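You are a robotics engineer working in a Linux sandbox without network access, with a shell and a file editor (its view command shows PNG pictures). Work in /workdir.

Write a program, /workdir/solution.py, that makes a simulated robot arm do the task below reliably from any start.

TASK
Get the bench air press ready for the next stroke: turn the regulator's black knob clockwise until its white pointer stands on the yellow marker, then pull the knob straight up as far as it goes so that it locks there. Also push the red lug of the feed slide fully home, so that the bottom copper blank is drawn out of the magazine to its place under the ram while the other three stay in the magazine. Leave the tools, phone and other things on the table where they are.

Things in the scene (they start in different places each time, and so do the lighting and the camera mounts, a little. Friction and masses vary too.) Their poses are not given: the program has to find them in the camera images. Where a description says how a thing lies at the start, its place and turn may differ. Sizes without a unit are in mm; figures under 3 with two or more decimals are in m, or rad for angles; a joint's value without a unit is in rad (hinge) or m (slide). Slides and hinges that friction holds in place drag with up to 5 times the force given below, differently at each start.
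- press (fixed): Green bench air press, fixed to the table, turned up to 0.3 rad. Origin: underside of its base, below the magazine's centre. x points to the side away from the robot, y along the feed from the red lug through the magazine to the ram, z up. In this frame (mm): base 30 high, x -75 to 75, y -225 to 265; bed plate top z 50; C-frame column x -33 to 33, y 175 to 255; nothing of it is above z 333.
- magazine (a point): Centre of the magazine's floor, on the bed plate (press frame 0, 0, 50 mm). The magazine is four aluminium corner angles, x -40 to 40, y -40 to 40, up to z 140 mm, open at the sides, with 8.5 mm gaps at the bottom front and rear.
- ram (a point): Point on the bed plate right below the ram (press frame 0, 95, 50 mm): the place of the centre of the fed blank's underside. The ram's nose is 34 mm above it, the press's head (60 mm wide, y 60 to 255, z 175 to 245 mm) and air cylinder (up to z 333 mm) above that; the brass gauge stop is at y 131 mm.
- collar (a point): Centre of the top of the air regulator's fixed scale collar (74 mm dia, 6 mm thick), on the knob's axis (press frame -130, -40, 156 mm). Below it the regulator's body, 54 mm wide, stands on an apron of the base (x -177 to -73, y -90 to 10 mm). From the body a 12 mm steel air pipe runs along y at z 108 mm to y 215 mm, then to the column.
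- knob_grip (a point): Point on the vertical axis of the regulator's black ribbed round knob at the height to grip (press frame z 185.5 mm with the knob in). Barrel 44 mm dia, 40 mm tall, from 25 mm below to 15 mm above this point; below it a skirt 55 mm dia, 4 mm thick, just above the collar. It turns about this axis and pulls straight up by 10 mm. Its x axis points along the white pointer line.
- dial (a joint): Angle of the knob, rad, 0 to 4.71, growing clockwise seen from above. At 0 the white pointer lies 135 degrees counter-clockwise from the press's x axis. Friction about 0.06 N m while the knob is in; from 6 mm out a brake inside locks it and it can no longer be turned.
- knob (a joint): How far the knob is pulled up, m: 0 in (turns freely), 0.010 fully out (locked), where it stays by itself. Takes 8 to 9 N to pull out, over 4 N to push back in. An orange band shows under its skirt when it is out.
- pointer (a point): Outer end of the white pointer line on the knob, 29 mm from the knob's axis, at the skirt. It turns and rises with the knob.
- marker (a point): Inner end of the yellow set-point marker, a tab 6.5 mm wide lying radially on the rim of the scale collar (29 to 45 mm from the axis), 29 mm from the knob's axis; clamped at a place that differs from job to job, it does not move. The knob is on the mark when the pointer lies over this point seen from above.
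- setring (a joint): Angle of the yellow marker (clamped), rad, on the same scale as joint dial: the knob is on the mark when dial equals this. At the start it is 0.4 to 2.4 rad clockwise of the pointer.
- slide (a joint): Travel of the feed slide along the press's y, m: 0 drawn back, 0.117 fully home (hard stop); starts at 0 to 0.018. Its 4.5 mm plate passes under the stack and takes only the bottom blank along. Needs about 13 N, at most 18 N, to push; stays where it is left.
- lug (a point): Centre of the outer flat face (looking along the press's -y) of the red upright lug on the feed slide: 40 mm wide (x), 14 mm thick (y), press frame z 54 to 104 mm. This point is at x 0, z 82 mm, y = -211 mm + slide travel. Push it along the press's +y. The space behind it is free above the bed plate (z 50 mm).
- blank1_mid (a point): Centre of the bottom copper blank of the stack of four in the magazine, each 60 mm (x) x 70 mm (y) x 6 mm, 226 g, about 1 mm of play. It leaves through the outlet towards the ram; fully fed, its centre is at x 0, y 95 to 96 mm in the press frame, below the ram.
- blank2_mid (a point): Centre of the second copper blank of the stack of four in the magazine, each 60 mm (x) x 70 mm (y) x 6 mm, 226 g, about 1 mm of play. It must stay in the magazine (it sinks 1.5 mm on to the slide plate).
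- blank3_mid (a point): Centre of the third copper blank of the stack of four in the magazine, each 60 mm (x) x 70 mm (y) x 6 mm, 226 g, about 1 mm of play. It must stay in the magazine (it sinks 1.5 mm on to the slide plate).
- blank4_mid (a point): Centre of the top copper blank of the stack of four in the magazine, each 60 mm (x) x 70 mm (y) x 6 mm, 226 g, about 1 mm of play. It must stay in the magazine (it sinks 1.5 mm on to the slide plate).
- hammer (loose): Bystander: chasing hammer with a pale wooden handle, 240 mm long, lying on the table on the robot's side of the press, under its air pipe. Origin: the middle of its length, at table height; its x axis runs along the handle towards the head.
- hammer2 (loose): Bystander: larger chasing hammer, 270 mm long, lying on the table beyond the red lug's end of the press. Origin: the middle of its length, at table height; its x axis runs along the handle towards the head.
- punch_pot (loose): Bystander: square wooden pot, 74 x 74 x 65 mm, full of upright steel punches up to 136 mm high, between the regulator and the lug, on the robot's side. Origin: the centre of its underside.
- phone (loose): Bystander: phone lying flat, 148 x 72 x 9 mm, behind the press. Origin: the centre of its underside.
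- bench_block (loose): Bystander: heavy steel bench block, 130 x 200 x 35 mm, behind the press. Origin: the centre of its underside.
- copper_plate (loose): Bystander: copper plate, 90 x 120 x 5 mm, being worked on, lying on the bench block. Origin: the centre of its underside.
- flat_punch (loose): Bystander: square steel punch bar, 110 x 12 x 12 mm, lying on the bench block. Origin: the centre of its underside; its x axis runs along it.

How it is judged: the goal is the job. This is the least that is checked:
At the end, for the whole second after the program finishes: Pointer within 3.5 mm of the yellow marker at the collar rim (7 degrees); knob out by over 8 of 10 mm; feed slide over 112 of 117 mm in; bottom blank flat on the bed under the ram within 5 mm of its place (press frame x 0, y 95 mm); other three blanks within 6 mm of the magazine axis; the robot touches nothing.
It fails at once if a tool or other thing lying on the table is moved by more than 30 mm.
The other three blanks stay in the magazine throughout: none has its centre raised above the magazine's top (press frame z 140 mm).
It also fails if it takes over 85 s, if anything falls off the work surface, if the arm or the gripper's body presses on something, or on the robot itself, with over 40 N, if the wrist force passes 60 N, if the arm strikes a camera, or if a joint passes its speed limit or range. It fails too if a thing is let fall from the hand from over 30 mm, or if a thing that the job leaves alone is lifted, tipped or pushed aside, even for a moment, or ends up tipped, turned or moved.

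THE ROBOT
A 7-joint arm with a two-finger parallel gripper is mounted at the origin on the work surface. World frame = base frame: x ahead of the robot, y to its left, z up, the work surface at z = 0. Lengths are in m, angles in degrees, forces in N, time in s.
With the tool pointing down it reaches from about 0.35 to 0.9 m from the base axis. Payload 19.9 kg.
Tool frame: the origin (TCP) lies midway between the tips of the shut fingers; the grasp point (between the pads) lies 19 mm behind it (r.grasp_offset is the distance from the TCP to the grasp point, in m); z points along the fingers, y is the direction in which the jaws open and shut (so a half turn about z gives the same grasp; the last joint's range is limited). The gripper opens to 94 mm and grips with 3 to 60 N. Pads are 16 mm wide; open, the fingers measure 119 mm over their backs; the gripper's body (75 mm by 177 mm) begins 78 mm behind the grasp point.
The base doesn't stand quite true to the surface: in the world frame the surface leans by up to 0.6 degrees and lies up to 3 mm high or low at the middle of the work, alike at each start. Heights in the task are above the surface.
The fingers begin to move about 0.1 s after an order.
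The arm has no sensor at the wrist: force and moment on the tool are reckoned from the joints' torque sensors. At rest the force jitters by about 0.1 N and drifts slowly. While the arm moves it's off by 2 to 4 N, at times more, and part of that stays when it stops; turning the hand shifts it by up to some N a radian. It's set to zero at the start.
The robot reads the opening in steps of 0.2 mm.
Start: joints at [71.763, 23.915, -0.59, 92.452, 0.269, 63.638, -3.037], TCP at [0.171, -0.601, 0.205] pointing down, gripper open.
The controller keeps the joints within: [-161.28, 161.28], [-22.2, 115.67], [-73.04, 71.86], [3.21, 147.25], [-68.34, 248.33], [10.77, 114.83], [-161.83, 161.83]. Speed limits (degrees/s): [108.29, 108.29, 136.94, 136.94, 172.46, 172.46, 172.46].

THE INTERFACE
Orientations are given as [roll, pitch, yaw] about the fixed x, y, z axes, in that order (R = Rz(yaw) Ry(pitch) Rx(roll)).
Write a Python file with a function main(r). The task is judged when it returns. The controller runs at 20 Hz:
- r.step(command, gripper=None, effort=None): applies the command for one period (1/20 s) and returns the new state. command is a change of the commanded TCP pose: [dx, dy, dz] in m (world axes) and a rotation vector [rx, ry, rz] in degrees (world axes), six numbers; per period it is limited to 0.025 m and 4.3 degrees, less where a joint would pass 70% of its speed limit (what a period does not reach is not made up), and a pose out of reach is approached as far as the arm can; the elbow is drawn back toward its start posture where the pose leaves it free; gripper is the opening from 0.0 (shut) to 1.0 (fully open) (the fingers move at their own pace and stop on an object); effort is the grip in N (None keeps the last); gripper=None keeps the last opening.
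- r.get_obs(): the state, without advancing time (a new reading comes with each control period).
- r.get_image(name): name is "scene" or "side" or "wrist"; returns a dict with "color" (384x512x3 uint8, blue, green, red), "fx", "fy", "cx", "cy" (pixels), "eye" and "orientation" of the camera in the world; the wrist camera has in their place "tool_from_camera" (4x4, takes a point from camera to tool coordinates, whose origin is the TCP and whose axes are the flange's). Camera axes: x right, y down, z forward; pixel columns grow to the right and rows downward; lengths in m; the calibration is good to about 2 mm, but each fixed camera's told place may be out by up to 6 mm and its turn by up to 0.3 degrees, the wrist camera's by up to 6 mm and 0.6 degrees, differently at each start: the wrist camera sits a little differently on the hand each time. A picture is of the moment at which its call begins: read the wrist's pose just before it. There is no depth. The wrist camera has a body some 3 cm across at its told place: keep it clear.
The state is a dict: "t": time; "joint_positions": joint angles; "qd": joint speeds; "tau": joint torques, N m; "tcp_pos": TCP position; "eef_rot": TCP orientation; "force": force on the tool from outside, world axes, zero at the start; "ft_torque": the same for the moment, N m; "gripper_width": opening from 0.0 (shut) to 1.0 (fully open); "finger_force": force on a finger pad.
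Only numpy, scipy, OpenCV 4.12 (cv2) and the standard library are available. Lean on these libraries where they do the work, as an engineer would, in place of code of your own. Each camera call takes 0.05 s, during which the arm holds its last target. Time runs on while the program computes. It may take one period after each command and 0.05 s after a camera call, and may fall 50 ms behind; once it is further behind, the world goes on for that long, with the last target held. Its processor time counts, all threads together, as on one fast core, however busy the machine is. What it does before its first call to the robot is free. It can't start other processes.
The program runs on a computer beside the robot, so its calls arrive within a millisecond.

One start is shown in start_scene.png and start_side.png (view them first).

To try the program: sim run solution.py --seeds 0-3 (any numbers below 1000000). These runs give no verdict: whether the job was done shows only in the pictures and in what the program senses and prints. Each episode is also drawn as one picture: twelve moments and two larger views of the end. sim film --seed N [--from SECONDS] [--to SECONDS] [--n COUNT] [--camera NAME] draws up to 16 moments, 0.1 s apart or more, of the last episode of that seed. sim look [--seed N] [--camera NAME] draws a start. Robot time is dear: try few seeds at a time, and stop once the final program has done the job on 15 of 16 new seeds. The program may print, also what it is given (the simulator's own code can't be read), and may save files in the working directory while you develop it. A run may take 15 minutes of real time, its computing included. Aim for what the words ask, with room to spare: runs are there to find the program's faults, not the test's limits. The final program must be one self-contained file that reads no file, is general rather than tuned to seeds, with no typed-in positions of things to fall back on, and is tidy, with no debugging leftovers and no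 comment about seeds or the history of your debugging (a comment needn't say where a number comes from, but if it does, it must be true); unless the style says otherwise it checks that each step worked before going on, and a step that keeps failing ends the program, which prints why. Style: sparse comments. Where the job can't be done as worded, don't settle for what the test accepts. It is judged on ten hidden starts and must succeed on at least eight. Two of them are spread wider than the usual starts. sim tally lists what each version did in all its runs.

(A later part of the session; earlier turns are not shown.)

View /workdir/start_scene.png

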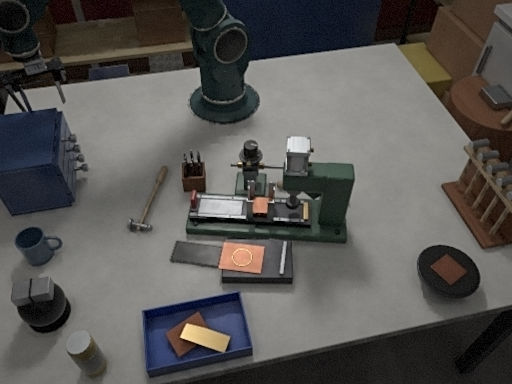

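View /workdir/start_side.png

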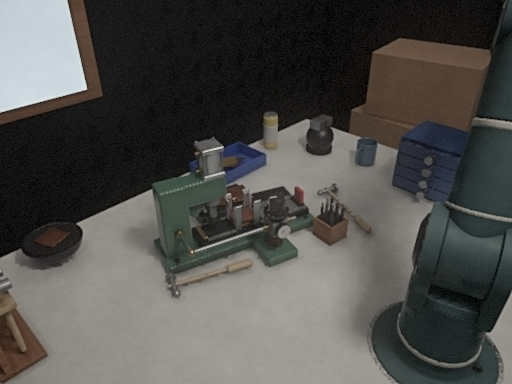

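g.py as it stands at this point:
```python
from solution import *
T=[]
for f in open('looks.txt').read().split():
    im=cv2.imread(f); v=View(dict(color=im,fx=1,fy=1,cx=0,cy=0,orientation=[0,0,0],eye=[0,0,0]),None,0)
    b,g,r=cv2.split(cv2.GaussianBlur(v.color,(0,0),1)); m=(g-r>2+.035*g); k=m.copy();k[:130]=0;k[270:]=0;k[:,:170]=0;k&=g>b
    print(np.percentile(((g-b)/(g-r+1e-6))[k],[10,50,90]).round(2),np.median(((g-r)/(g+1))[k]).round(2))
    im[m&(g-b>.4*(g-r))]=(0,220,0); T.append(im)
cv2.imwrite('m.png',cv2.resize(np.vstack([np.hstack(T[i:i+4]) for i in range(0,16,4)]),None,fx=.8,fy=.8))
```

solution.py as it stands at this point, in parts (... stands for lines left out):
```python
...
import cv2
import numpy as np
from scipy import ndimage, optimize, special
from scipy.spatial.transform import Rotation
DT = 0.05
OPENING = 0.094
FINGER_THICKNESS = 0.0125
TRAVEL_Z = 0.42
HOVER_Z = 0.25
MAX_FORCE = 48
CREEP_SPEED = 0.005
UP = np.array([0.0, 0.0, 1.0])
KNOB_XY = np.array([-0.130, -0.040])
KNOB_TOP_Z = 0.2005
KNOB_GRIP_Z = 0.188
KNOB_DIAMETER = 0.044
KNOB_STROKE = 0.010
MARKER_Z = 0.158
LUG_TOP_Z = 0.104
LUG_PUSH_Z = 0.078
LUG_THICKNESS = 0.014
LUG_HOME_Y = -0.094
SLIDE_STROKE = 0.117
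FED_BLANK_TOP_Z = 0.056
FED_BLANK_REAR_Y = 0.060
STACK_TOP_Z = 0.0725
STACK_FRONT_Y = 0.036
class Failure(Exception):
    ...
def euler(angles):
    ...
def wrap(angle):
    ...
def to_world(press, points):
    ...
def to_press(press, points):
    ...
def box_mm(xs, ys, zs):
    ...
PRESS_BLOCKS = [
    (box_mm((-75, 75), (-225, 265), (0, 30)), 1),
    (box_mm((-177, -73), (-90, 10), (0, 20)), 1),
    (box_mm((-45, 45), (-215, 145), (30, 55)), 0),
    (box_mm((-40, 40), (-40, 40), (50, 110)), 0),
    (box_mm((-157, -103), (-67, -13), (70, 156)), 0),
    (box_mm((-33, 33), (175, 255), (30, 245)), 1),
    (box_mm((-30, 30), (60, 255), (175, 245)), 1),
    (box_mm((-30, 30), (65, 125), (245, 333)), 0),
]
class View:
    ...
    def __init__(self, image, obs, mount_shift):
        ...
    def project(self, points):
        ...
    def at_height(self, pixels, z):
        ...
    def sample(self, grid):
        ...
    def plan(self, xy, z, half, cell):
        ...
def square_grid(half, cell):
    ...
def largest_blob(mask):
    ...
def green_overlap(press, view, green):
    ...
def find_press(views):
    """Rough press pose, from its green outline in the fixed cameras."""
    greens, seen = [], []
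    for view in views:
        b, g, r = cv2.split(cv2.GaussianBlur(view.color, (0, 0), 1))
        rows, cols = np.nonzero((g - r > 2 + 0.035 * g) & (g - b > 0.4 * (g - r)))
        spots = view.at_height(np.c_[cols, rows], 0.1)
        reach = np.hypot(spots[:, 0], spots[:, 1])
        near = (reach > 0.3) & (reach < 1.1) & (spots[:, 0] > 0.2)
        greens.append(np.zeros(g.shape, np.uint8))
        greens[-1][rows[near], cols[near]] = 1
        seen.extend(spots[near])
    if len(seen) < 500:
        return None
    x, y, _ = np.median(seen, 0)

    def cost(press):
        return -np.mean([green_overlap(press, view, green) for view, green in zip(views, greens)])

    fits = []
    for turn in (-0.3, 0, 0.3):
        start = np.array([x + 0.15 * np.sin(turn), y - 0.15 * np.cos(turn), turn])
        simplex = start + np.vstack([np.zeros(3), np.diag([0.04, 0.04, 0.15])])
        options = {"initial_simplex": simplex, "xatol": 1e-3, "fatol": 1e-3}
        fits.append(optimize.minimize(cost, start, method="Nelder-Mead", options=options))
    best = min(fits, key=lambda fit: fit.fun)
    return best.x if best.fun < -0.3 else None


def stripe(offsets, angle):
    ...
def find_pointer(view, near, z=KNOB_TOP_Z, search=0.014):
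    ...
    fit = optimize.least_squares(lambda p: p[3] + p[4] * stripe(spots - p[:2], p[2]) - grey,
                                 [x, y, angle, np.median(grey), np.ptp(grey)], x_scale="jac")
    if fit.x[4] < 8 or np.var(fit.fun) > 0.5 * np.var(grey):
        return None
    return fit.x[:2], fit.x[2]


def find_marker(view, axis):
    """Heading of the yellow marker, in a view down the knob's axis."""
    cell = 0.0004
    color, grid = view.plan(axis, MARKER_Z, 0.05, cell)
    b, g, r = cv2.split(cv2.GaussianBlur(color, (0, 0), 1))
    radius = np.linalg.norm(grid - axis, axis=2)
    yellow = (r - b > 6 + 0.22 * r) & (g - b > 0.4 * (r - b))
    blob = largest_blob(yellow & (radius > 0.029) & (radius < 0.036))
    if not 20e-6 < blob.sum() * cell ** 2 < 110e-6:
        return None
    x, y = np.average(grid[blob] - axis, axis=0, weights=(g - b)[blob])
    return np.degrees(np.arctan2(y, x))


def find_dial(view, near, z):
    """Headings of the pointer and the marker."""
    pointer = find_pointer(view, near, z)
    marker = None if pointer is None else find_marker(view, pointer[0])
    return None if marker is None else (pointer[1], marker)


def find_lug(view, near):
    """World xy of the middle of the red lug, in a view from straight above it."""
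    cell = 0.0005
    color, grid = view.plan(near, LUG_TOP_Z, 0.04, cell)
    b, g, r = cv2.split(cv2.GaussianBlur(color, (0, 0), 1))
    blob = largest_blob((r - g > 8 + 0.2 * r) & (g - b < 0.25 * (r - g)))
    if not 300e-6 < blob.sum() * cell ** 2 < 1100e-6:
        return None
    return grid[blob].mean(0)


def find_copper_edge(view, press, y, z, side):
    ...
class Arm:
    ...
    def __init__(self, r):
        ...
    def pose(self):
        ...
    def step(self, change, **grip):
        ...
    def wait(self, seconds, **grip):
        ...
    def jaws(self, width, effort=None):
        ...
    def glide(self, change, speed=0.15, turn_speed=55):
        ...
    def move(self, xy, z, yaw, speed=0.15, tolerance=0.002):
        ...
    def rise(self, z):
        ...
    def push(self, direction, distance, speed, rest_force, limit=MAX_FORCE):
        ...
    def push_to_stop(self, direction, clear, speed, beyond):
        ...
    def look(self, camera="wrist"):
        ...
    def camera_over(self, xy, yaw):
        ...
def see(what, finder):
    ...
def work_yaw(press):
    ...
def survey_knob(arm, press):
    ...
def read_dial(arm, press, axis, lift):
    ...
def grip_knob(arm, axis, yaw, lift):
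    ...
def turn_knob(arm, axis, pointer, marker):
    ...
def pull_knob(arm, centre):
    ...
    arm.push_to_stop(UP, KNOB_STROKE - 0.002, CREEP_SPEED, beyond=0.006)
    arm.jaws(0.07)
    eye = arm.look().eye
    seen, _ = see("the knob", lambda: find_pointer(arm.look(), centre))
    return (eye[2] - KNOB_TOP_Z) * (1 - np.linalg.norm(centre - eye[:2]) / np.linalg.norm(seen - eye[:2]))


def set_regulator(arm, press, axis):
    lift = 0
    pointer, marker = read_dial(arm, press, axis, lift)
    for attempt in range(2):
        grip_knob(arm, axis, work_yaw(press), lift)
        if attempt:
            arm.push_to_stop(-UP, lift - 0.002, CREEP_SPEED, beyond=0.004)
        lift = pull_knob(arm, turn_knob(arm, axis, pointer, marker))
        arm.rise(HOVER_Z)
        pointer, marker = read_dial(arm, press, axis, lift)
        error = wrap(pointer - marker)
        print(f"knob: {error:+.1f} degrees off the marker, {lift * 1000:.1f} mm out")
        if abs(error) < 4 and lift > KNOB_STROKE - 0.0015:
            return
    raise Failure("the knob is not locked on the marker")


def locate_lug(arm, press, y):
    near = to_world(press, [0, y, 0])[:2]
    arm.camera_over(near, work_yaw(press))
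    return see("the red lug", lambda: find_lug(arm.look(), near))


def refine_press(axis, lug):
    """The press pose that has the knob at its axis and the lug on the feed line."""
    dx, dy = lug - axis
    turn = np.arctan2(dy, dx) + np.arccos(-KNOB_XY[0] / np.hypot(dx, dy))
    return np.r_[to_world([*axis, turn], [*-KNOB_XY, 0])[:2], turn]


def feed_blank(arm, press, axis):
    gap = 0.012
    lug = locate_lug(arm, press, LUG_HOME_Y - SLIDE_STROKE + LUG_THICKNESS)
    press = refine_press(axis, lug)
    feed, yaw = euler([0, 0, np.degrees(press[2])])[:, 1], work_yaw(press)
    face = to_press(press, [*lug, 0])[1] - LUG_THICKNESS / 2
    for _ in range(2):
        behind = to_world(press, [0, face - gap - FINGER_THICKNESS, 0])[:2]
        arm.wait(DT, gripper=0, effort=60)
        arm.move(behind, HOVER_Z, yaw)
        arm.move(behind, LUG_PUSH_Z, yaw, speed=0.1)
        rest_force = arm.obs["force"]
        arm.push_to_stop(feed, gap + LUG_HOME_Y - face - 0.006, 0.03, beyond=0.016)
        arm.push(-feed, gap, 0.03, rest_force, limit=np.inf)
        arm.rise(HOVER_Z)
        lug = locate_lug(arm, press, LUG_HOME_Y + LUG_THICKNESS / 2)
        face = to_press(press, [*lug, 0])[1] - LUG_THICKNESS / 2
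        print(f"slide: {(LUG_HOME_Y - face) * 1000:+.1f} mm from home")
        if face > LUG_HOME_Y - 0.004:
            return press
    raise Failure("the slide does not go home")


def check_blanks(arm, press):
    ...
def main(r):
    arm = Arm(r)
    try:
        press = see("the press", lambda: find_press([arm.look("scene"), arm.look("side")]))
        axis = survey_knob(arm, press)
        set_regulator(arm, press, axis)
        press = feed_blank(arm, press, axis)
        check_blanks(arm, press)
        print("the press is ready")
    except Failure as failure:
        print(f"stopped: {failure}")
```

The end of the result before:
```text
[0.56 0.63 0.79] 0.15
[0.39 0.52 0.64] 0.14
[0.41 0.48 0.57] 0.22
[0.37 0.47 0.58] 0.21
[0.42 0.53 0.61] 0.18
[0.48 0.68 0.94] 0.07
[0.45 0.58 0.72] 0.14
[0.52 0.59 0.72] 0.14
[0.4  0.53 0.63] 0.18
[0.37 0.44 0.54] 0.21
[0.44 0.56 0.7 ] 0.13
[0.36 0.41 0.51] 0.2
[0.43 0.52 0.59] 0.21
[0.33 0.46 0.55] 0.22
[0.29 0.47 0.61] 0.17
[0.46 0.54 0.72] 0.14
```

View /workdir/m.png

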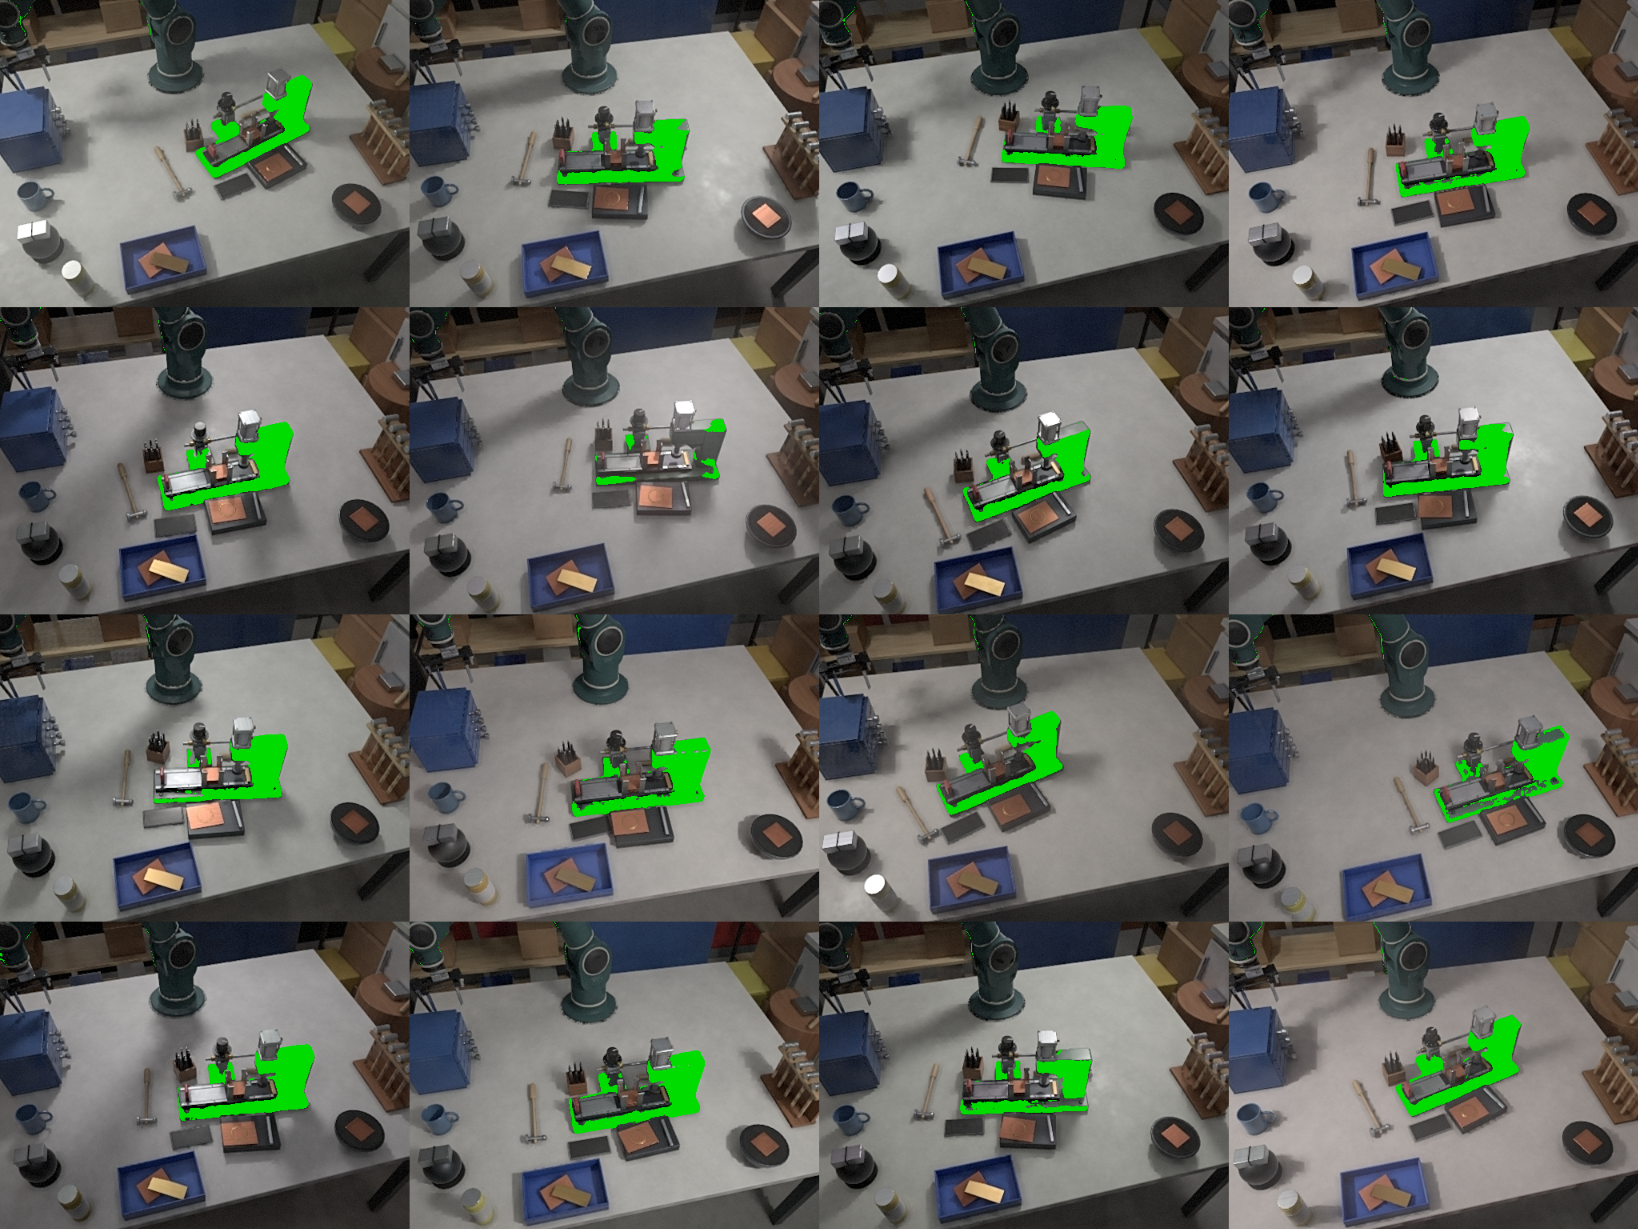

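```bash
cd /workdir; python3 - <<'E'
s=open('solution.py').read()
def rep(a,b):
    global s
    assert s.count(a)==1,a
    s=s.replace(a,b)
rep("(g - r > 2 + 0.035 * g) & (g - b > 0.4 * (g - r))","(g - r > 1.5 + 0.025 * g) & (g - b > 0.28 * (g - r))")
rep('''def refine_press(axis, lug):''','''def press_at(axis, turn):
    return np.r_[to_world([*axis, turn], [*-KNOB_XY, 0])[:2], turn]


def refine_press(axis, lug):''')
rep('''    turn = np.arctan2(dy, dx) + np.arccos(-KNOB_XY[0] / np.hypot(dx, dy))
    return np.r_[to_world([*axis, turn], [*-KNOB_XY, 0])[:2], turn]
''','''    return press_at(axis, np.arctan2(dy, dx) + np.arccos(-KNOB_XY[0] / np.hypot(dx, dy)))
''')
rep("        set_regulator(arm, press, axis)\n","        press = press_at(axis, press[2])\n        set_regulator(arm, press, axis)\n")
rep("view.plan(near, LUG_TOP_Z, 0.04, cell)","view.plan(near, LUG_TOP_Z, 0.045, cell)")
open('solution.py','w').write(s)
E
sed -i 's/2+.035\*g/1.5+.025*g/;s/g-b>.4\*/g-b>.28*/' g.py; python3 g.py >/dev/null
python3 - <<'E'
from solution import *
import pickle,glob
for f in sorted(glob.glob('d/run*')):
    L=pickle.load(open(f,'rb')); C={c[0]:c for c in L['calls']}
    V=[View(*i[1:],np.zeros(3)) for i in L['img']]
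    c=C['find_marker']
    print((find_press(V[:2])-C['refine_press'][4]).round(3),find_dial(V[c[1]],c[3][0],.2105),c[4],refine_press(*C['refine_press'][3])-C['refine_press'][4])
E
```

View /workdir/m.png

```bash
cd /workdir; sed -n '195,460p' solution.py
```

```text
[0.001 0.001 0.011] (np.float64(10.954085527076796), np.float64(11.49859525299293)) 11.617357335525956 [0. 0. 0.]
[-0.005  0.005 -0.002] (np.float64(22.119533301288925), np.float64(22.4917118754001)) 22.460336283965653 [0. 0. 0.]
[0.004 0.    0.006] (np.float64(20.121915307531687), np.float64(20.56511132205155)) 20.368951623875304 [0. 0. 0.]
[-0.011  0.005 -0.003] (np.float64(337.4306630132229), np.float64(-22.14325776648698)) -21.941894164537075 [0. 0. 0.]
[-0.014  0.002 -0.015] (np.float64(4.272360098531666), np.float64(4.682474582262871)) 4.633775920732217 [0. 0. 0.]
```

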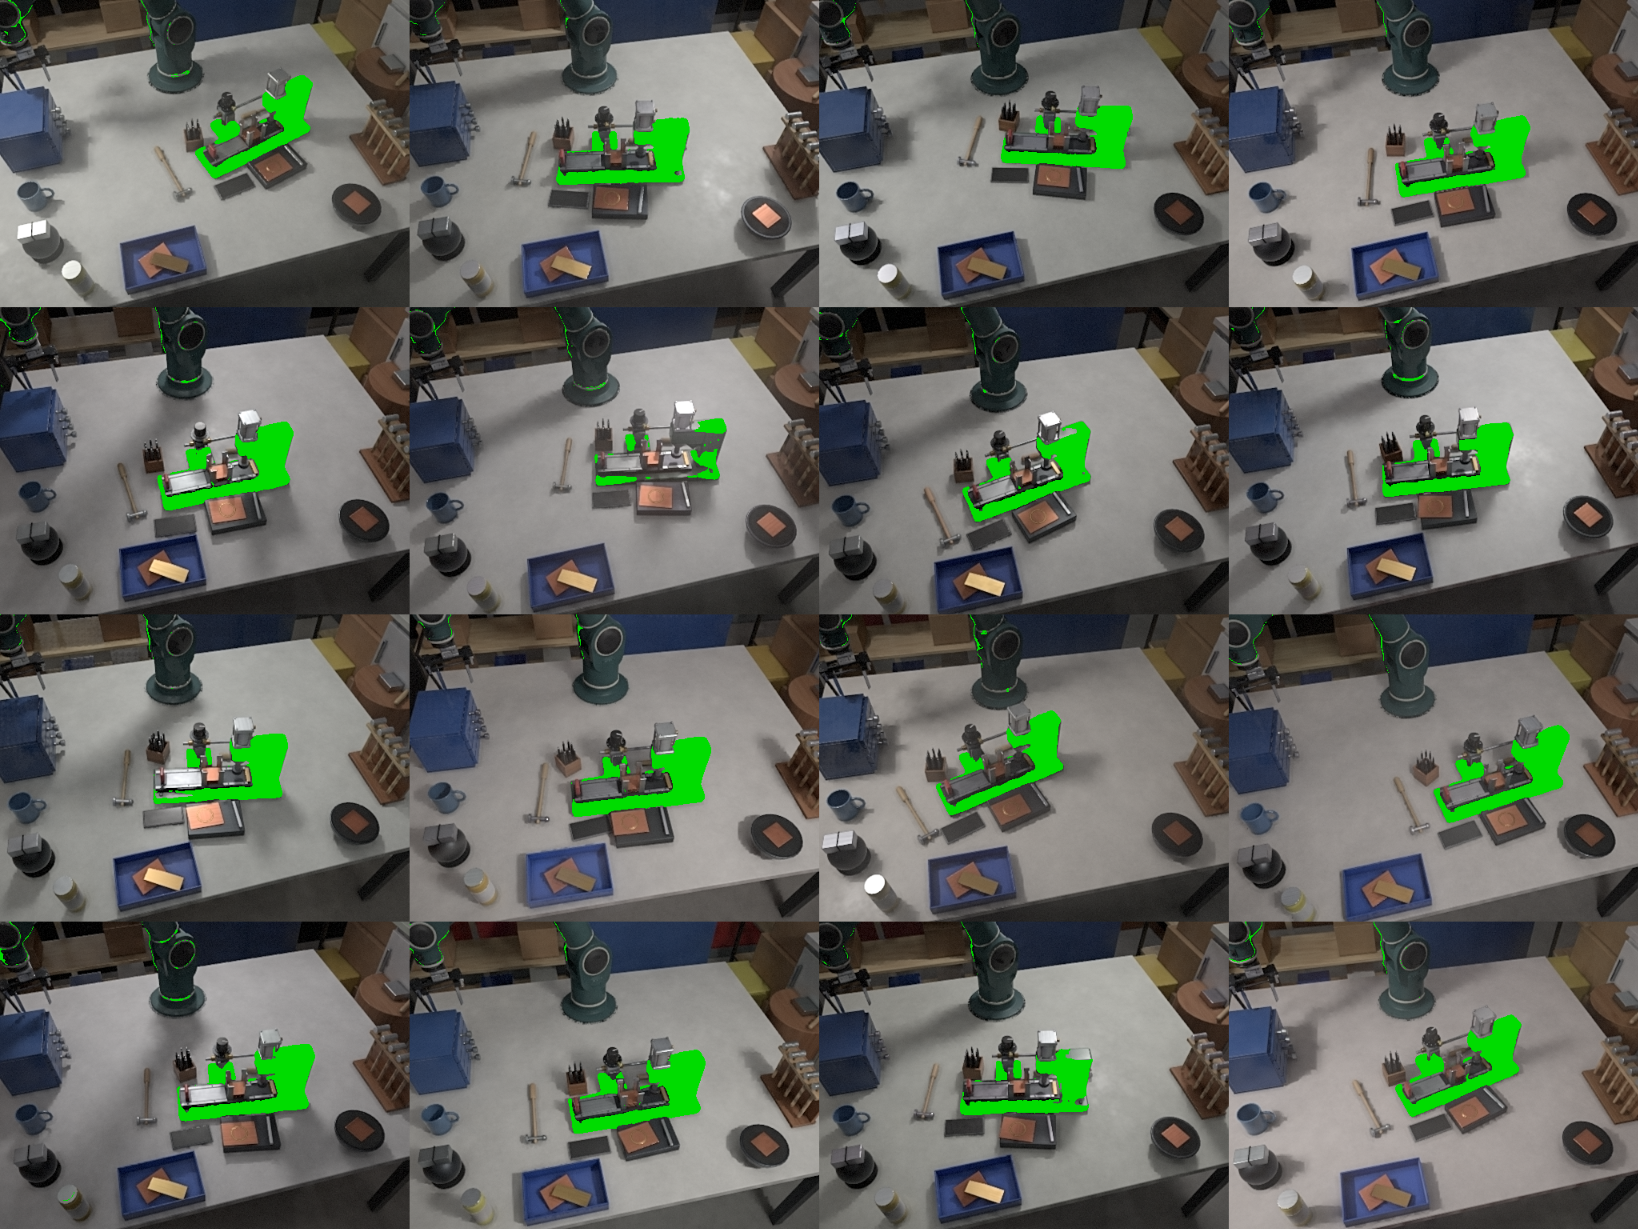

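```text
        return None
    x, y = np.average(grid[blob] - axis, axis=0, weights=(g - b)[blob])
    return np.degrees(np.arctan2(y, x))


def find_dial(view, near, z):
    """Headings of the pointer and the marker."""
    pointer = find_pointer(view, near, z)
    marker = None if pointer is None else find_marker(view, pointer[0])
    return None if marker is None else (pointer[1], marker)


def find_lug(view, near):
    """World xy of the middle of the red lug, in a view from straight above it."""
    cell = 0.0005
    color, grid = view.plan(near, LUG_TOP_Z, 0.045, cell)
    b, g, r = cv2.split(cv2.GaussianBlur(color, (0, 0), 1))
    blob = largest_blob((r - g > 8 + 0.2 * r) & (g - b < 0.25 * (r - g)))
    if not 300e-6 < blob.sum() * cell ** 2 < 1100e-6:
        return None
    return grid[blob].mean(0)


def find_copper_edge(view, press, y, z, side):
    """How far from y, in the press frame, lies an edge that has copper on the given side."""
    offsets = side * np.arange(-0.012, 0.012, 0.0005)
    grid = [[[x, y + offset, z] for x in np.linspace(-0.018, 0.018, 37)] for offset in offsets]
    b, _, r = view.sample(to_world(press, grid)).mean(1).T
    copper = (r - b) / (r + b + 1)
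    if copper[-10:].mean() - copper[:10].mean() < 0.08:
        return None
    return offsets[np.argmax(ndimage.gaussian_filter1d(copper, 2, order=1))]


class Arm:
    """Moves with the tool pointing down; a pose is (x, y, z, yaw)."""

    def __init__(self, r):
        self.r = r
        self.obs = r.get_obs()
        self.mount_shift = np.zeros(3)

    @property
    def pose(self):
        return np.r_[self.obs["tcp_pos"], 90 + wrap(self.obs["eef_rot"][2] - 90)]

    def step(self, change, **grip):
        self.obs = self.r.step([*change[:3], 0, 0, change[3]], **grip)

    def wait(self, seconds, **grip):
        for _ in range(round(seconds / DT)):
            self.step(np.zeros(4), **grip)

    def jaws(self, width, effort=None):
        """Sets the opening and returns the width at which the fingers stopped."""
        self.wait(0.25, gripper=width / OPENING, effort=effort)
        for _ in range(20):
            before = self.obs["gripper_width"]
            self.wait(0.15)
            if abs(self.obs["gripper_width"] - before) < 0.004:
                break
        return self.obs["gripper_width"] * OPENING

    def glide(self, change, speed=0.15, turn_speed=55):
        seconds = max(np.linalg.norm(change[:3]) / speed, abs(change[3]) / turn_speed) + 0.3
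        start_force = self.obs["force"]
        for share in np.diff(-np.cos(np.linspace(0, np.pi, int(seconds / DT) + 2)) / 2):
            self.step(share * np.asarray(change))
            if np.linalg.norm(self.obs["force"] - start_force) > 35:
                raise Failure(f"unexpected force on the hand at {self.pose.round(3)}")
        self.wait(0.25)

    def move(self, xy, z, yaw, speed=0.15, tolerance=0.002):
        goal = np.r_[xy, z, yaw]
        for _ in range(4):
            self.glide(goal - self.pose, speed)
            miss = goal - self.pose
            if np.linalg.norm(miss[:3]) < tolerance and abs(miss[3]) < 1:
                return
        raise Failure(f"the arm cannot reach {goal.round(3)}")

    def rise(self, z):
        self.move(self.pose[:2], z, self.pose[3])

    def push(self, direction, distance, speed, rest_force, limit=MAX_FORCE):
        """Advances by the distance or until the load passes the limit; returns the load."""
        start = self.pose[:3]
        for _ in range(round((max(distance, 0) + 0.015) / (speed * DT))):
            load = np.linalg.norm(self.obs["force"] - rest_force)
            if load > limit or (self.pose[:3] - start) @ direction >= distance:
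                break
            self.step(np.r_[direction * speed * DT, 0])
        return load

    def push_to_stop(self, direction, clear, speed, beyond):
        """Covers the clear distance, then creeps on until the load rises well above the drag."""
        rest_force = self.obs["force"]
        drag = self.push(direction, clear, speed, rest_force)
        self.push(direction, beyond, CREEP_SPEED, rest_force, min(drag + 10, MAX_FORCE))

    def look(self, camera="wrist"):
        self.obs = self.r.get_obs()
        return View(self.r.get_image(camera), self.obs, self.mount_shift)

    def camera_over(self, xy, yaw):
        offset = euler([0, 0, yaw - self.pose[3]]) @ (self.look().eye - self.pose[:3])
        self.move(xy - offset[:2], HOVER_Z, yaw)


def see(what, finder):
    for _ in range(3):
        found = finder()
        if found is not None:
            return found
    raise Failure(f"cannot find {what}")


def work_yaw(press):
    """Jaws along the feed, camera on the robot's side: room to turn clockwise."""
    return np.degrees(press[2]) + 180


def survey_knob(arm, press):
    """Finds the knob's axis. The camera's mounting error turns with the hand, so is solved too."""
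    near = to_world(press, [*KNOB_XY, 0])[:2]
    yaws = work_yaw(press) - np.array([160, 80, 0])
    arm.rise(TRAVEL_Z)
    arm.move(near, TRAVEL_Z, yaws[0], speed=0.3)
    for _ in range(2):
        rows, seen = [], []
        for yaw in yaws:
            arm.move(near, HOVER_Z, yaw)
            seen.extend(see("the knob", lambda: find_pointer(arm.look(), near, search=0.04))[0])
            rows.extend(np.c_[np.eye(2), -euler(arm.obs["eef_rot"])[:2, :2]])
        fit = np.linalg.lstsq(rows, seen, rcond=None)[0]
        if np.abs(np.array(rows) @ fit - seen).max() < 0.001:
            arm.mount_shift[:2] = fit[2:]
            return fit[:2]
    raise Failure("the views of the knob disagree")


def read_dial(arm, press, axis, lift):
    arm.camera_over(axis, work_yaw(press))
    return see("the pointer and marker", lambda: find_dial(arm.look(), axis, KNOB_TOP_Z + lift))


def grip_knob(arm, axis, yaw, lift):
    arm.wait(DT, gripper=0.07 / OPENING)
    arm.move(axis, HOVER_Z, yaw)
    arm.move(axis, KNOB_GRIP_Z + lift - arm.r.grasp_offset, yaw, speed=0.08, tolerance=0.0004)
    width = arm.jaws(0, effort=40)
    if abs(width - KNOB_DIAMETER) > 0.005:
        raise Failure(f"the fingers stopped at {width * 1000:.0f} mm, not on the knob")


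def turn_knob(arm, axis, pointer, marker):
    """Turns the gripped knob on to the marker; returns where its axis then appears."""
    for _ in range(4):
        arm.glide([0, 0, 0, wrap(marker - pointer)], turn_speed=35)
        centre, pointer = see("the pointer", lambda: find_pointer(arm.look(), axis))
        if abs(wrap(marker - pointer)) < 1.5:
            return centre
    raise Failure("the knob does not follow the hand")


def pull_knob(arm, centre):
    """Pulls the knob to its stop, lets go, and returns its lift as measured by parallax."""
    arm.push_to_stop(UP, KNOB_STROKE - 0.002, CREEP_SPEED, beyond=0.006)
    arm.jaws(0.07)
    eye = arm.look().eye
    seen, _ = see("the knob", lambda: find_pointer(arm.look(), centre))
    return (eye[2] - KNOB_TOP_Z) * (1 - np.linalg.norm(centre - eye[:2]) / np.linalg.norm(seen - eye[:2]))


def set_regulator(arm, press, axis):
    lift = 0
    pointer, marker = read_dial(arm, press, axis, lift)
    for attempt in range(2):
        grip_knob(arm, axis, work_yaw(press), lift)
        if attempt:
            arm.push_to_stop(-UP, lift - 0.002, CREEP_SPEED, beyond=0.004)
        lift = pull_knob(arm, turn_knob(arm, axis, pointer, marker))
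        arm.rise(HOVER_Z)
        pointer, marker = read_dial(arm, press, axis, lift)
        error = wrap(pointer - marker)
        print(f"knob: {error:+.1f} degrees off the marker, {lift * 1000:.1f} mm out")
        if abs(error) < 4 and lift > KNOB_STROKE - 0.0015:
            return
    raise Failure("the knob is not locked on the marker")


def locate_lug(arm, press, y):
    near = to_world(press, [0, y, 0])[:2]
    arm.camera_over(near, work_yaw(press))
    return see("the red lug", lambda: find_lug(arm.look(), near))


def press_at(axis, turn):
    return np.r_[to_world([*axis, turn], [*-KNOB_XY, 0])[:2], turn]


def refine_press(axis, lug):
    """The press pose that has the knob at its axis and the lug on the feed line."""
    dx, dy = lug - axis
    return press_at(axis, np.arctan2(dy, dx) + np.arccos(-KNOB_XY[0] / np.hypot(dx, dy)))


def feed_blank(arm, press, axis):
    gap = 0.012
    lug = locate_lug(arm, press, LUG_HOME_Y - SLIDE_STROKE + LUG_THICKNESS)
    press = refine_press(axis, lug)
    feed, yaw = euler([0, 0, np.degrees(press[2])])[:, 1], work_yaw(press)
    face = to_press(press, [*lug, 0])[1] - LUG_THICKNESS / 2
    for _ in range(2):
        behind = to_world(press, [0, face - gap - FINGER_THICKNESS, 0])[:2]
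        arm.wait(DT, gripper=0, effort=60)
        arm.move(behind, HOVER_Z, yaw)
        arm.move(behind, LUG_PUSH_Z, yaw, speed=0.1)
        rest_force = arm.obs["force"]
        arm.push_to_stop(feed, gap + LUG_HOME_Y - face - 0.006, 0.03, beyond=0.016)
        arm.push(-feed, gap, 0.03, rest_force, limit=np.inf)
        arm.rise(HOVER_Z)
        lug = locate_lug(arm, press, LUG_HOME_Y + LUG_THICKNESS / 2)
        face = to_press(press, [*lug, 0])[1] - LUG_THICKNESS / 2
        print(f"slide: {(LUG_HOME_Y - face) * 1000:+.1f} mm from home")
        if face > LUG_HOME_Y - 0.004:
            return press
    raise Failure("the slide does not go home")


def check_blanks(arm, press):
    """Measures the fed blank against the stack, which cancels most of the camera's error."""
    stack = see("the stack in the magazine",
                lambda: find_copper_edge(arm.look(), press, STACK_FRONT_Y, STACK_TOP_Z, -1))
    fed = see("a blank under the ram",
              lambda: find_copper_edge(arm.look(), press, FED_BLANK_REAR_Y, FED_BLANK_TOP_Z, 1))
    print(f"blank: {(fed - stack) * 1000:+.1f} mm from its place")
    if abs(fed - stack) > 0.004:
        raise Failure("the fed blank or the stack is out of place")


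def main(r):
    arm = Arm(r)
    try:
        press = see("the press", lambda: find_press([arm.look("scene"), arm.look("side")]))
        axis = survey_knob(arm, press)
        press = press_at(axis, press[2])
        set_regulator(arm, press, axis)
        press = feed_blank(arm, press, axis)
        check_blanks(arm, press)
        print("the press is ready")
    except Failure as failure:
        print(f"stopped: {failure}")
```

```bash
cd /workdir; sim run solution.py --seeds 50-55
```

```text
seed 50: ran (40.44 s, 0.39 s of it while the program computed)
  peaks (forces smoothed over 0.04 s; joint_speed as a share of its limit): {'wrist_N': 26.71, 'joint_speed': 0.4}
  printed:
    knob: -0.6 degrees off the marker, 10.1 mm out
    slide: -1.2 mm from home
    blank: -2.0 mm from its place
    the press is ready
seed 51: ran (42.12 s, 0.38 s of it while the program computed)
  peaks (forces smoothed over 0.04 s; joint_speed as a share of its limit): {'wrist_N': 23.48, 'joint_speed': 0.42}
  printed:
    knob: -0.6 degrees off the marker, 10.3 mm out
    slide: +0.6 mm from home
    blank: +0.0 mm from its place
    the press is ready
seed 52: ran (40.37 s, 0.38 s of it while the program computed)
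  peaks (forces smoothed over 0.04 s; joint_speed as a share of its limit): {'wrist_N': 22.8, 'joint_speed': 0.43}
  printed:
    knob: -0.2 degrees off the marker, 10.3 mm out
    slide: +0.3 mm from home
    blank: +1.0 mm from its place
    the press is ready
seed 53: ran (41.7 s, 0.4 s of it while the program computed)
  peaks (forces smoothed over 0.04 s; joint_speed as a share of its limit): {'wrist_N': 24.26, 'joint_speed': 0.41}
  printed:
    knob: -0.4 degrees off the marker, 10.2 mm out
    slide: -0.2 mm from home
    blank: -2.0 mm from its place
    the press is ready
seed 54: ran (41.99 s, 0.39 s of it while the program computed)
  peaks (forces smoothed over 0.04 s; joint_speed as a share of its limit): {'wrist_N': 19.05, 'joint_speed': 0.4}
  printed:
    knob: -0.9 degrees off the marker, 10.4 mm out
    slide: -0.5 mm from home
    blank: +0.0 mm from its place
    the press is ready
seed 55: ran (41.6 s, 0.35 s of it while the program computed)
  peaks (forces smoothed over 0.04 s; joint_speed as a share of its limit): {'wrist_N': 23.33, 'joint_speed': 0.43}
  printed:
    knob: -0.2 degrees off the marker, 10.0 mm out
    slide: -1.6 mm from home
    blank: -0.5 mm from its place
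    the press is ready
seed 50 drawn, picture: /workdir/pics/film_20_50.png
seed 51 drawn, picture: /workdir/pics/film_20_51.png
seed 52 drawn, picture: /workdir/pics/film_20_52.png
seed 53 drawn, picture: /workdir/pics/film_20_53.png
seed 54 drawn, picture: /workdir/pics/film_20_54.png
seed 55 drawn, picture: /workdir/pics/film_20_55.png
6 run
```

```bash
cd /workdir; sim run solution.py --seeds 7001-7005
```

View /workdir/pics/film_20_50.png

```text
seed 7001: ran (41.26 s, 0.36 s of it while the program computed)
  peaks (forces smoothed over 0.04 s; joint_speed as a share of its limit): {'wrist_N': 25.77, 'joint_speed': 0.4}
  printed:
    knob: -0.5 degrees off the marker, 10.2 mm out
    slide: -0.3 mm from home
    blank: -1.5 mm from its place
    the press is ready
seed 7002: ran (39.6 s, 0.4 s of it while the program computed)
  peaks (forces smoothed over 0.04 s; joint_speed as a share of its limit): {'wrist_N': 23.05, 'joint_speed': 0.4}
  printed:
    knob: -0.1 degrees off the marker, 10.4 mm out
    slide: +0.5 mm from home
    blank: -2.0 mm from its place
    the press is ready
seed 7003: ran (40.08 s, 0.43 s of it while the program computed)
  peaks (forces smoothed over 0.04 s; joint_speed as a share of its limit): {'wrist_N': 23.54, 'joint_speed': 0.4}
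  printed:
    knob: -1.0 degrees off the marker, 10.3 mm out
    slide: -1.6 mm from home
    blank: +0.5 mm from its place
    the press is ready
seed 7004: ran (41.64 s, 0.34 s of it while the program computed)
  peaks (forces smoothed over 0.04 s; joint_speed as a share of its limit): {'wrist_N': 24.94, 'joint_speed': 0.4}
  printed:
    knob: -0.5 degrees off the marker, 10.1 mm out
    slide: -0.8 mm from home
    blank: +0.5 mm from its place
    the press is ready
seed 7005: ran (40.52 s, 0.38 s of it while the program computed)
  peaks (forces smoothed over 0.04 s; joint_speed as a share of its limit): {'wrist_N': 25.12, 'joint_speed': 0.4}
  printed:
    knob: -0.8 degrees off the marker, 10.3 mm out
    slide: -1.3 mm from home
    blank: -2.0 mm from its place
    the press is ready
seed 7001 drawn, picture: /workdir/pics/film_25_7001.png
seed 7002 drawn, picture: /workdir/pics/film_25_7002.png
seed 7003 drawn, picture: /workdir/pics/film_25_7003.png
seed 7004 drawn, picture: /workdir/pics/film_25_7004.png
seed 7005 drawn, picture: /workdir/pics/film_25_7005.png
5 run
```

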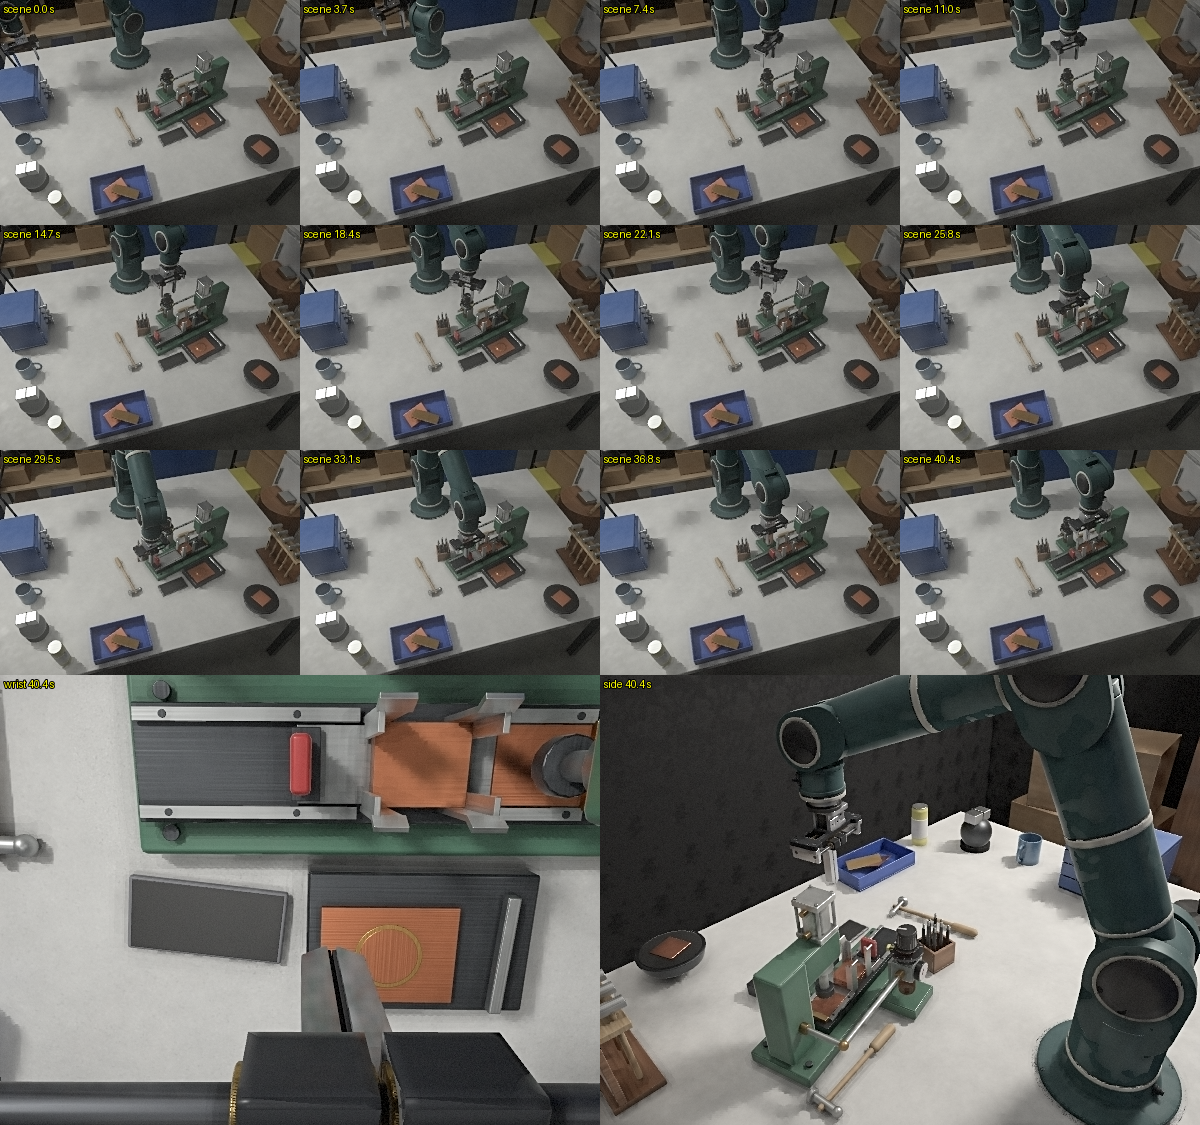

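```bash
cd /workdir; sim run solution.py --seeds 420010-420014; sim tally; python3 -c "
import cv2,glob,numpy as np
F=[f for f in sorted(glob.glob('pics/film_*')) if int(f[:-4].split('_')[-1])>=50]; print(len(F))
T=[]
for f in F:
    i=cv2.imread(f); a,b=i[:225,:300],i[450:675,900:]
    T.append(np.hstack([b,cv2.convertScaleAbs(cv2.absdiff(a,b),alpha=3),i[675:900,240:600]]))
cv2.imwrite('m.png',np.vstack([np.hstack(T[i:i+2]) for i in range(0,16,2)]))"
```

View /workdir/m.png

```text
seed 420010: ran (38.97 s, 0.37 s of it while the program computed)
  peaks (forces smoothed over 0.04 s; joint_speed as a share of its limit): {'wrist_N': 28.03, 'joint_speed': 0.4}
  printed:
    knob: -0.5 degrees off the marker, 10.3 mm out
    slide: -0.6 mm from home
    blank: -0.5 mm from its place
    the press is ready
seed 420011: ran (40.07 s, 0.38 s of it while the program computed)
  peaks (forces smoothed over 0.04 s; joint_speed as a share of its limit): {'wrist_N': 24.27, 'joint_speed': 0.4}
  printed:
    knob: -0.5 degrees off the marker, 10.2 mm out
    slide: -2.1 mm from home
    blank: -1.0 mm from its place
    the press is ready
seed 420012: ran (43.0 s, 0.35 s of it while the program computed)
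  peaks (forces smoothed over 0.04 s; joint_speed as a share of its limit): {'wrist_N': 26.76, 'joint_speed': 0.4}
  printed:
    knob: -0.4 degrees off the marker, 10.2 mm out
    slide: -1.0 mm from home
    blank: -2.0 mm from its place
    the press is ready
seed 420013: ran (41.12 s, 0.37 s of it while the program computed)
  peaks (forces smoothed over 0.04 s; joint_speed as a share of its limit): {'wrist_N': 24.06, 'joint_speed': 0.4}
  printed:
    knob: -0.5 degrees off the marker, 10.0 mm out
    slide: +0.7 mm from home
    blank: -2.0 mm from its place
    the press is ready
seed 420014: ran (39.35 s, 0.35 s of it while the program computed)
  peaks (forces smoothed over 0.04 s; joint_speed as a share of its limit): {'wrist_N': 24.97, 'joint_speed': 0.4}
  printed:
    knob: -0.4 degrees off the marker, 10.2 mm out
    slide: -1.2 mm from home
    blank: -2.0 mm from its place
    the press is ready
seed 420010 drawn, picture: /workdir/pics/film_30_420010.png
seed 420011 drawn, picture: /workdir/pics/film_30_420011.png
seed 420012 drawn, picture: /workdir/pics/film_30_420012.png
seed 420013 drawn, picture: /workdir/pics/film_30_420013.png
seed 420014 drawn, picture: /workdir/pics/film_30_420014.png
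5 run
version 1, p0.py: 2 runs, on seeds 0-1; peak wrist force 0 N, highest fall 0 mm, largest shift of a thing to be left alone 0 mm
version 2, p1.py: 3 runs, on seeds 0-2; peak wrist force 2 N, highest fall 0 mm, largest shift of a thing to be left alone 0 mm
version 3, dbg.py: 1 runs, on seeds 0; peak wrist force 31 N, highest fall 0 mm, largest shift of a thing to be left alone 0 mm
version 4, dbg.py: 4 runs, on seeds 1-4; peak wrist force 0 N, highest fall 0 mm, largest shift of a thing to be left alone 0 mm
version 5, dbg.py: 4 runs, on seeds 1-4; peak wrist force 26 N, highest fall 0 mm, largest shift of a thing to be left alone 0 mm
version 6, solution.py as it stands: 16 runs, on seeds 50-55,7001-7005,420010-420014; peak wrist force 28 N, highest fall 0 mm, largest shift of a thing to be left alone 0 mm
16
```

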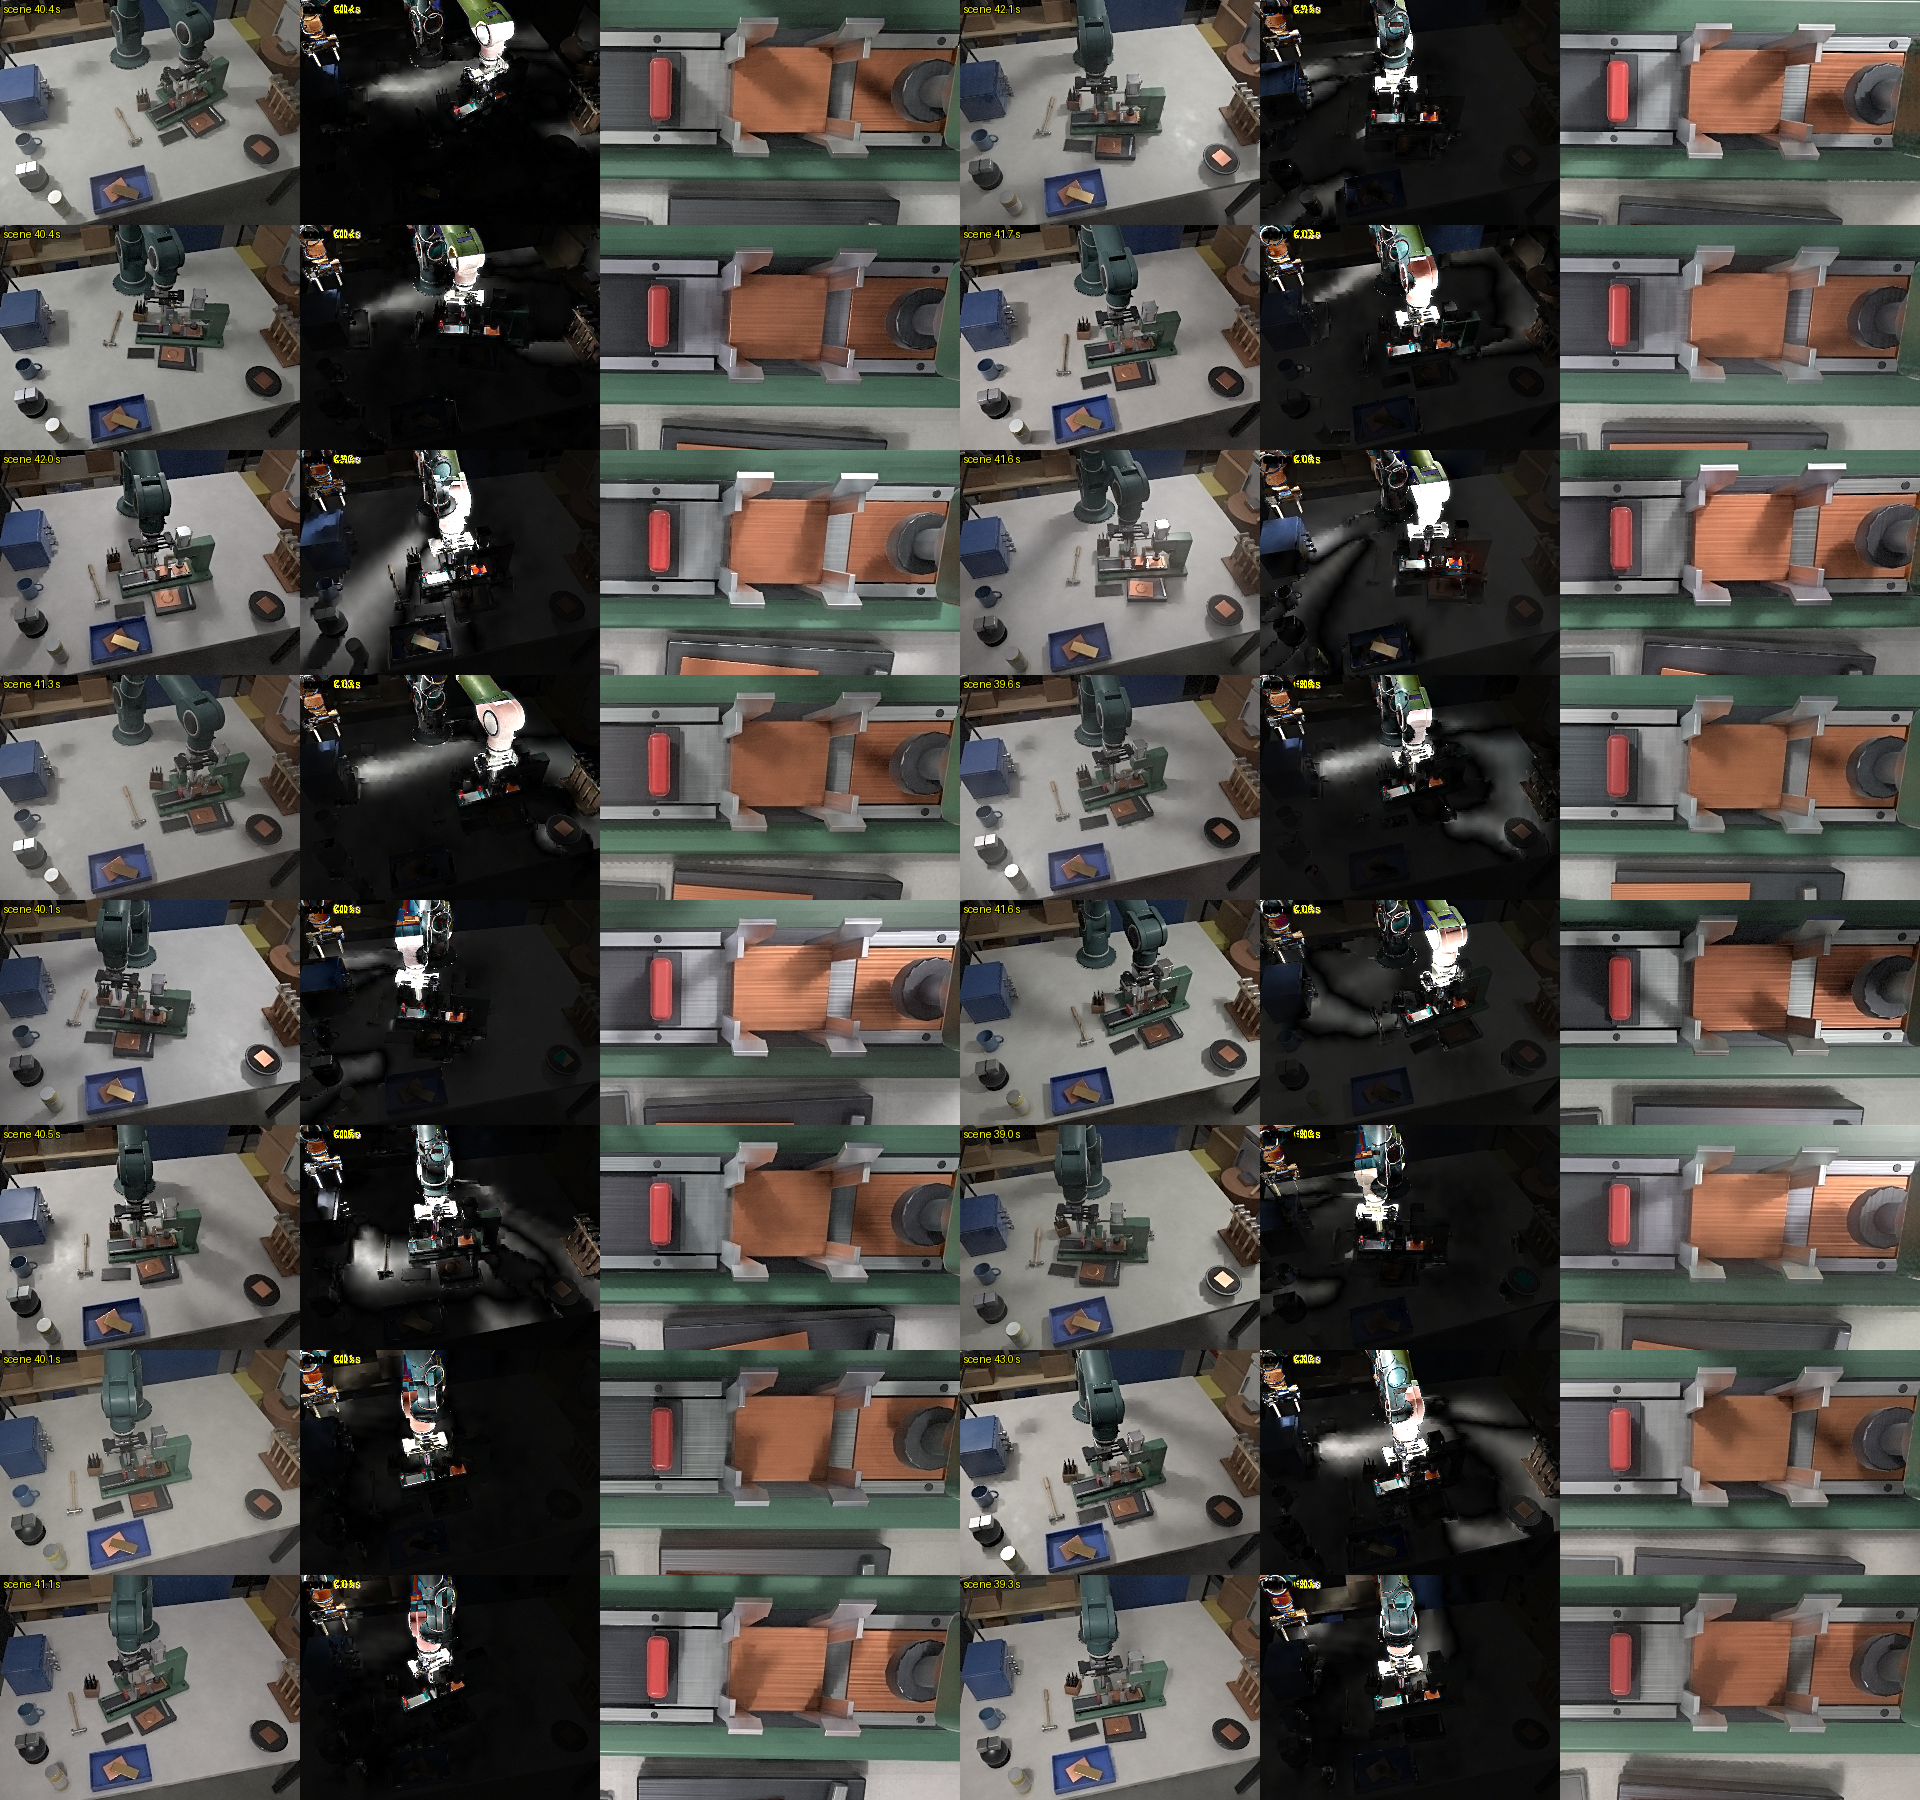

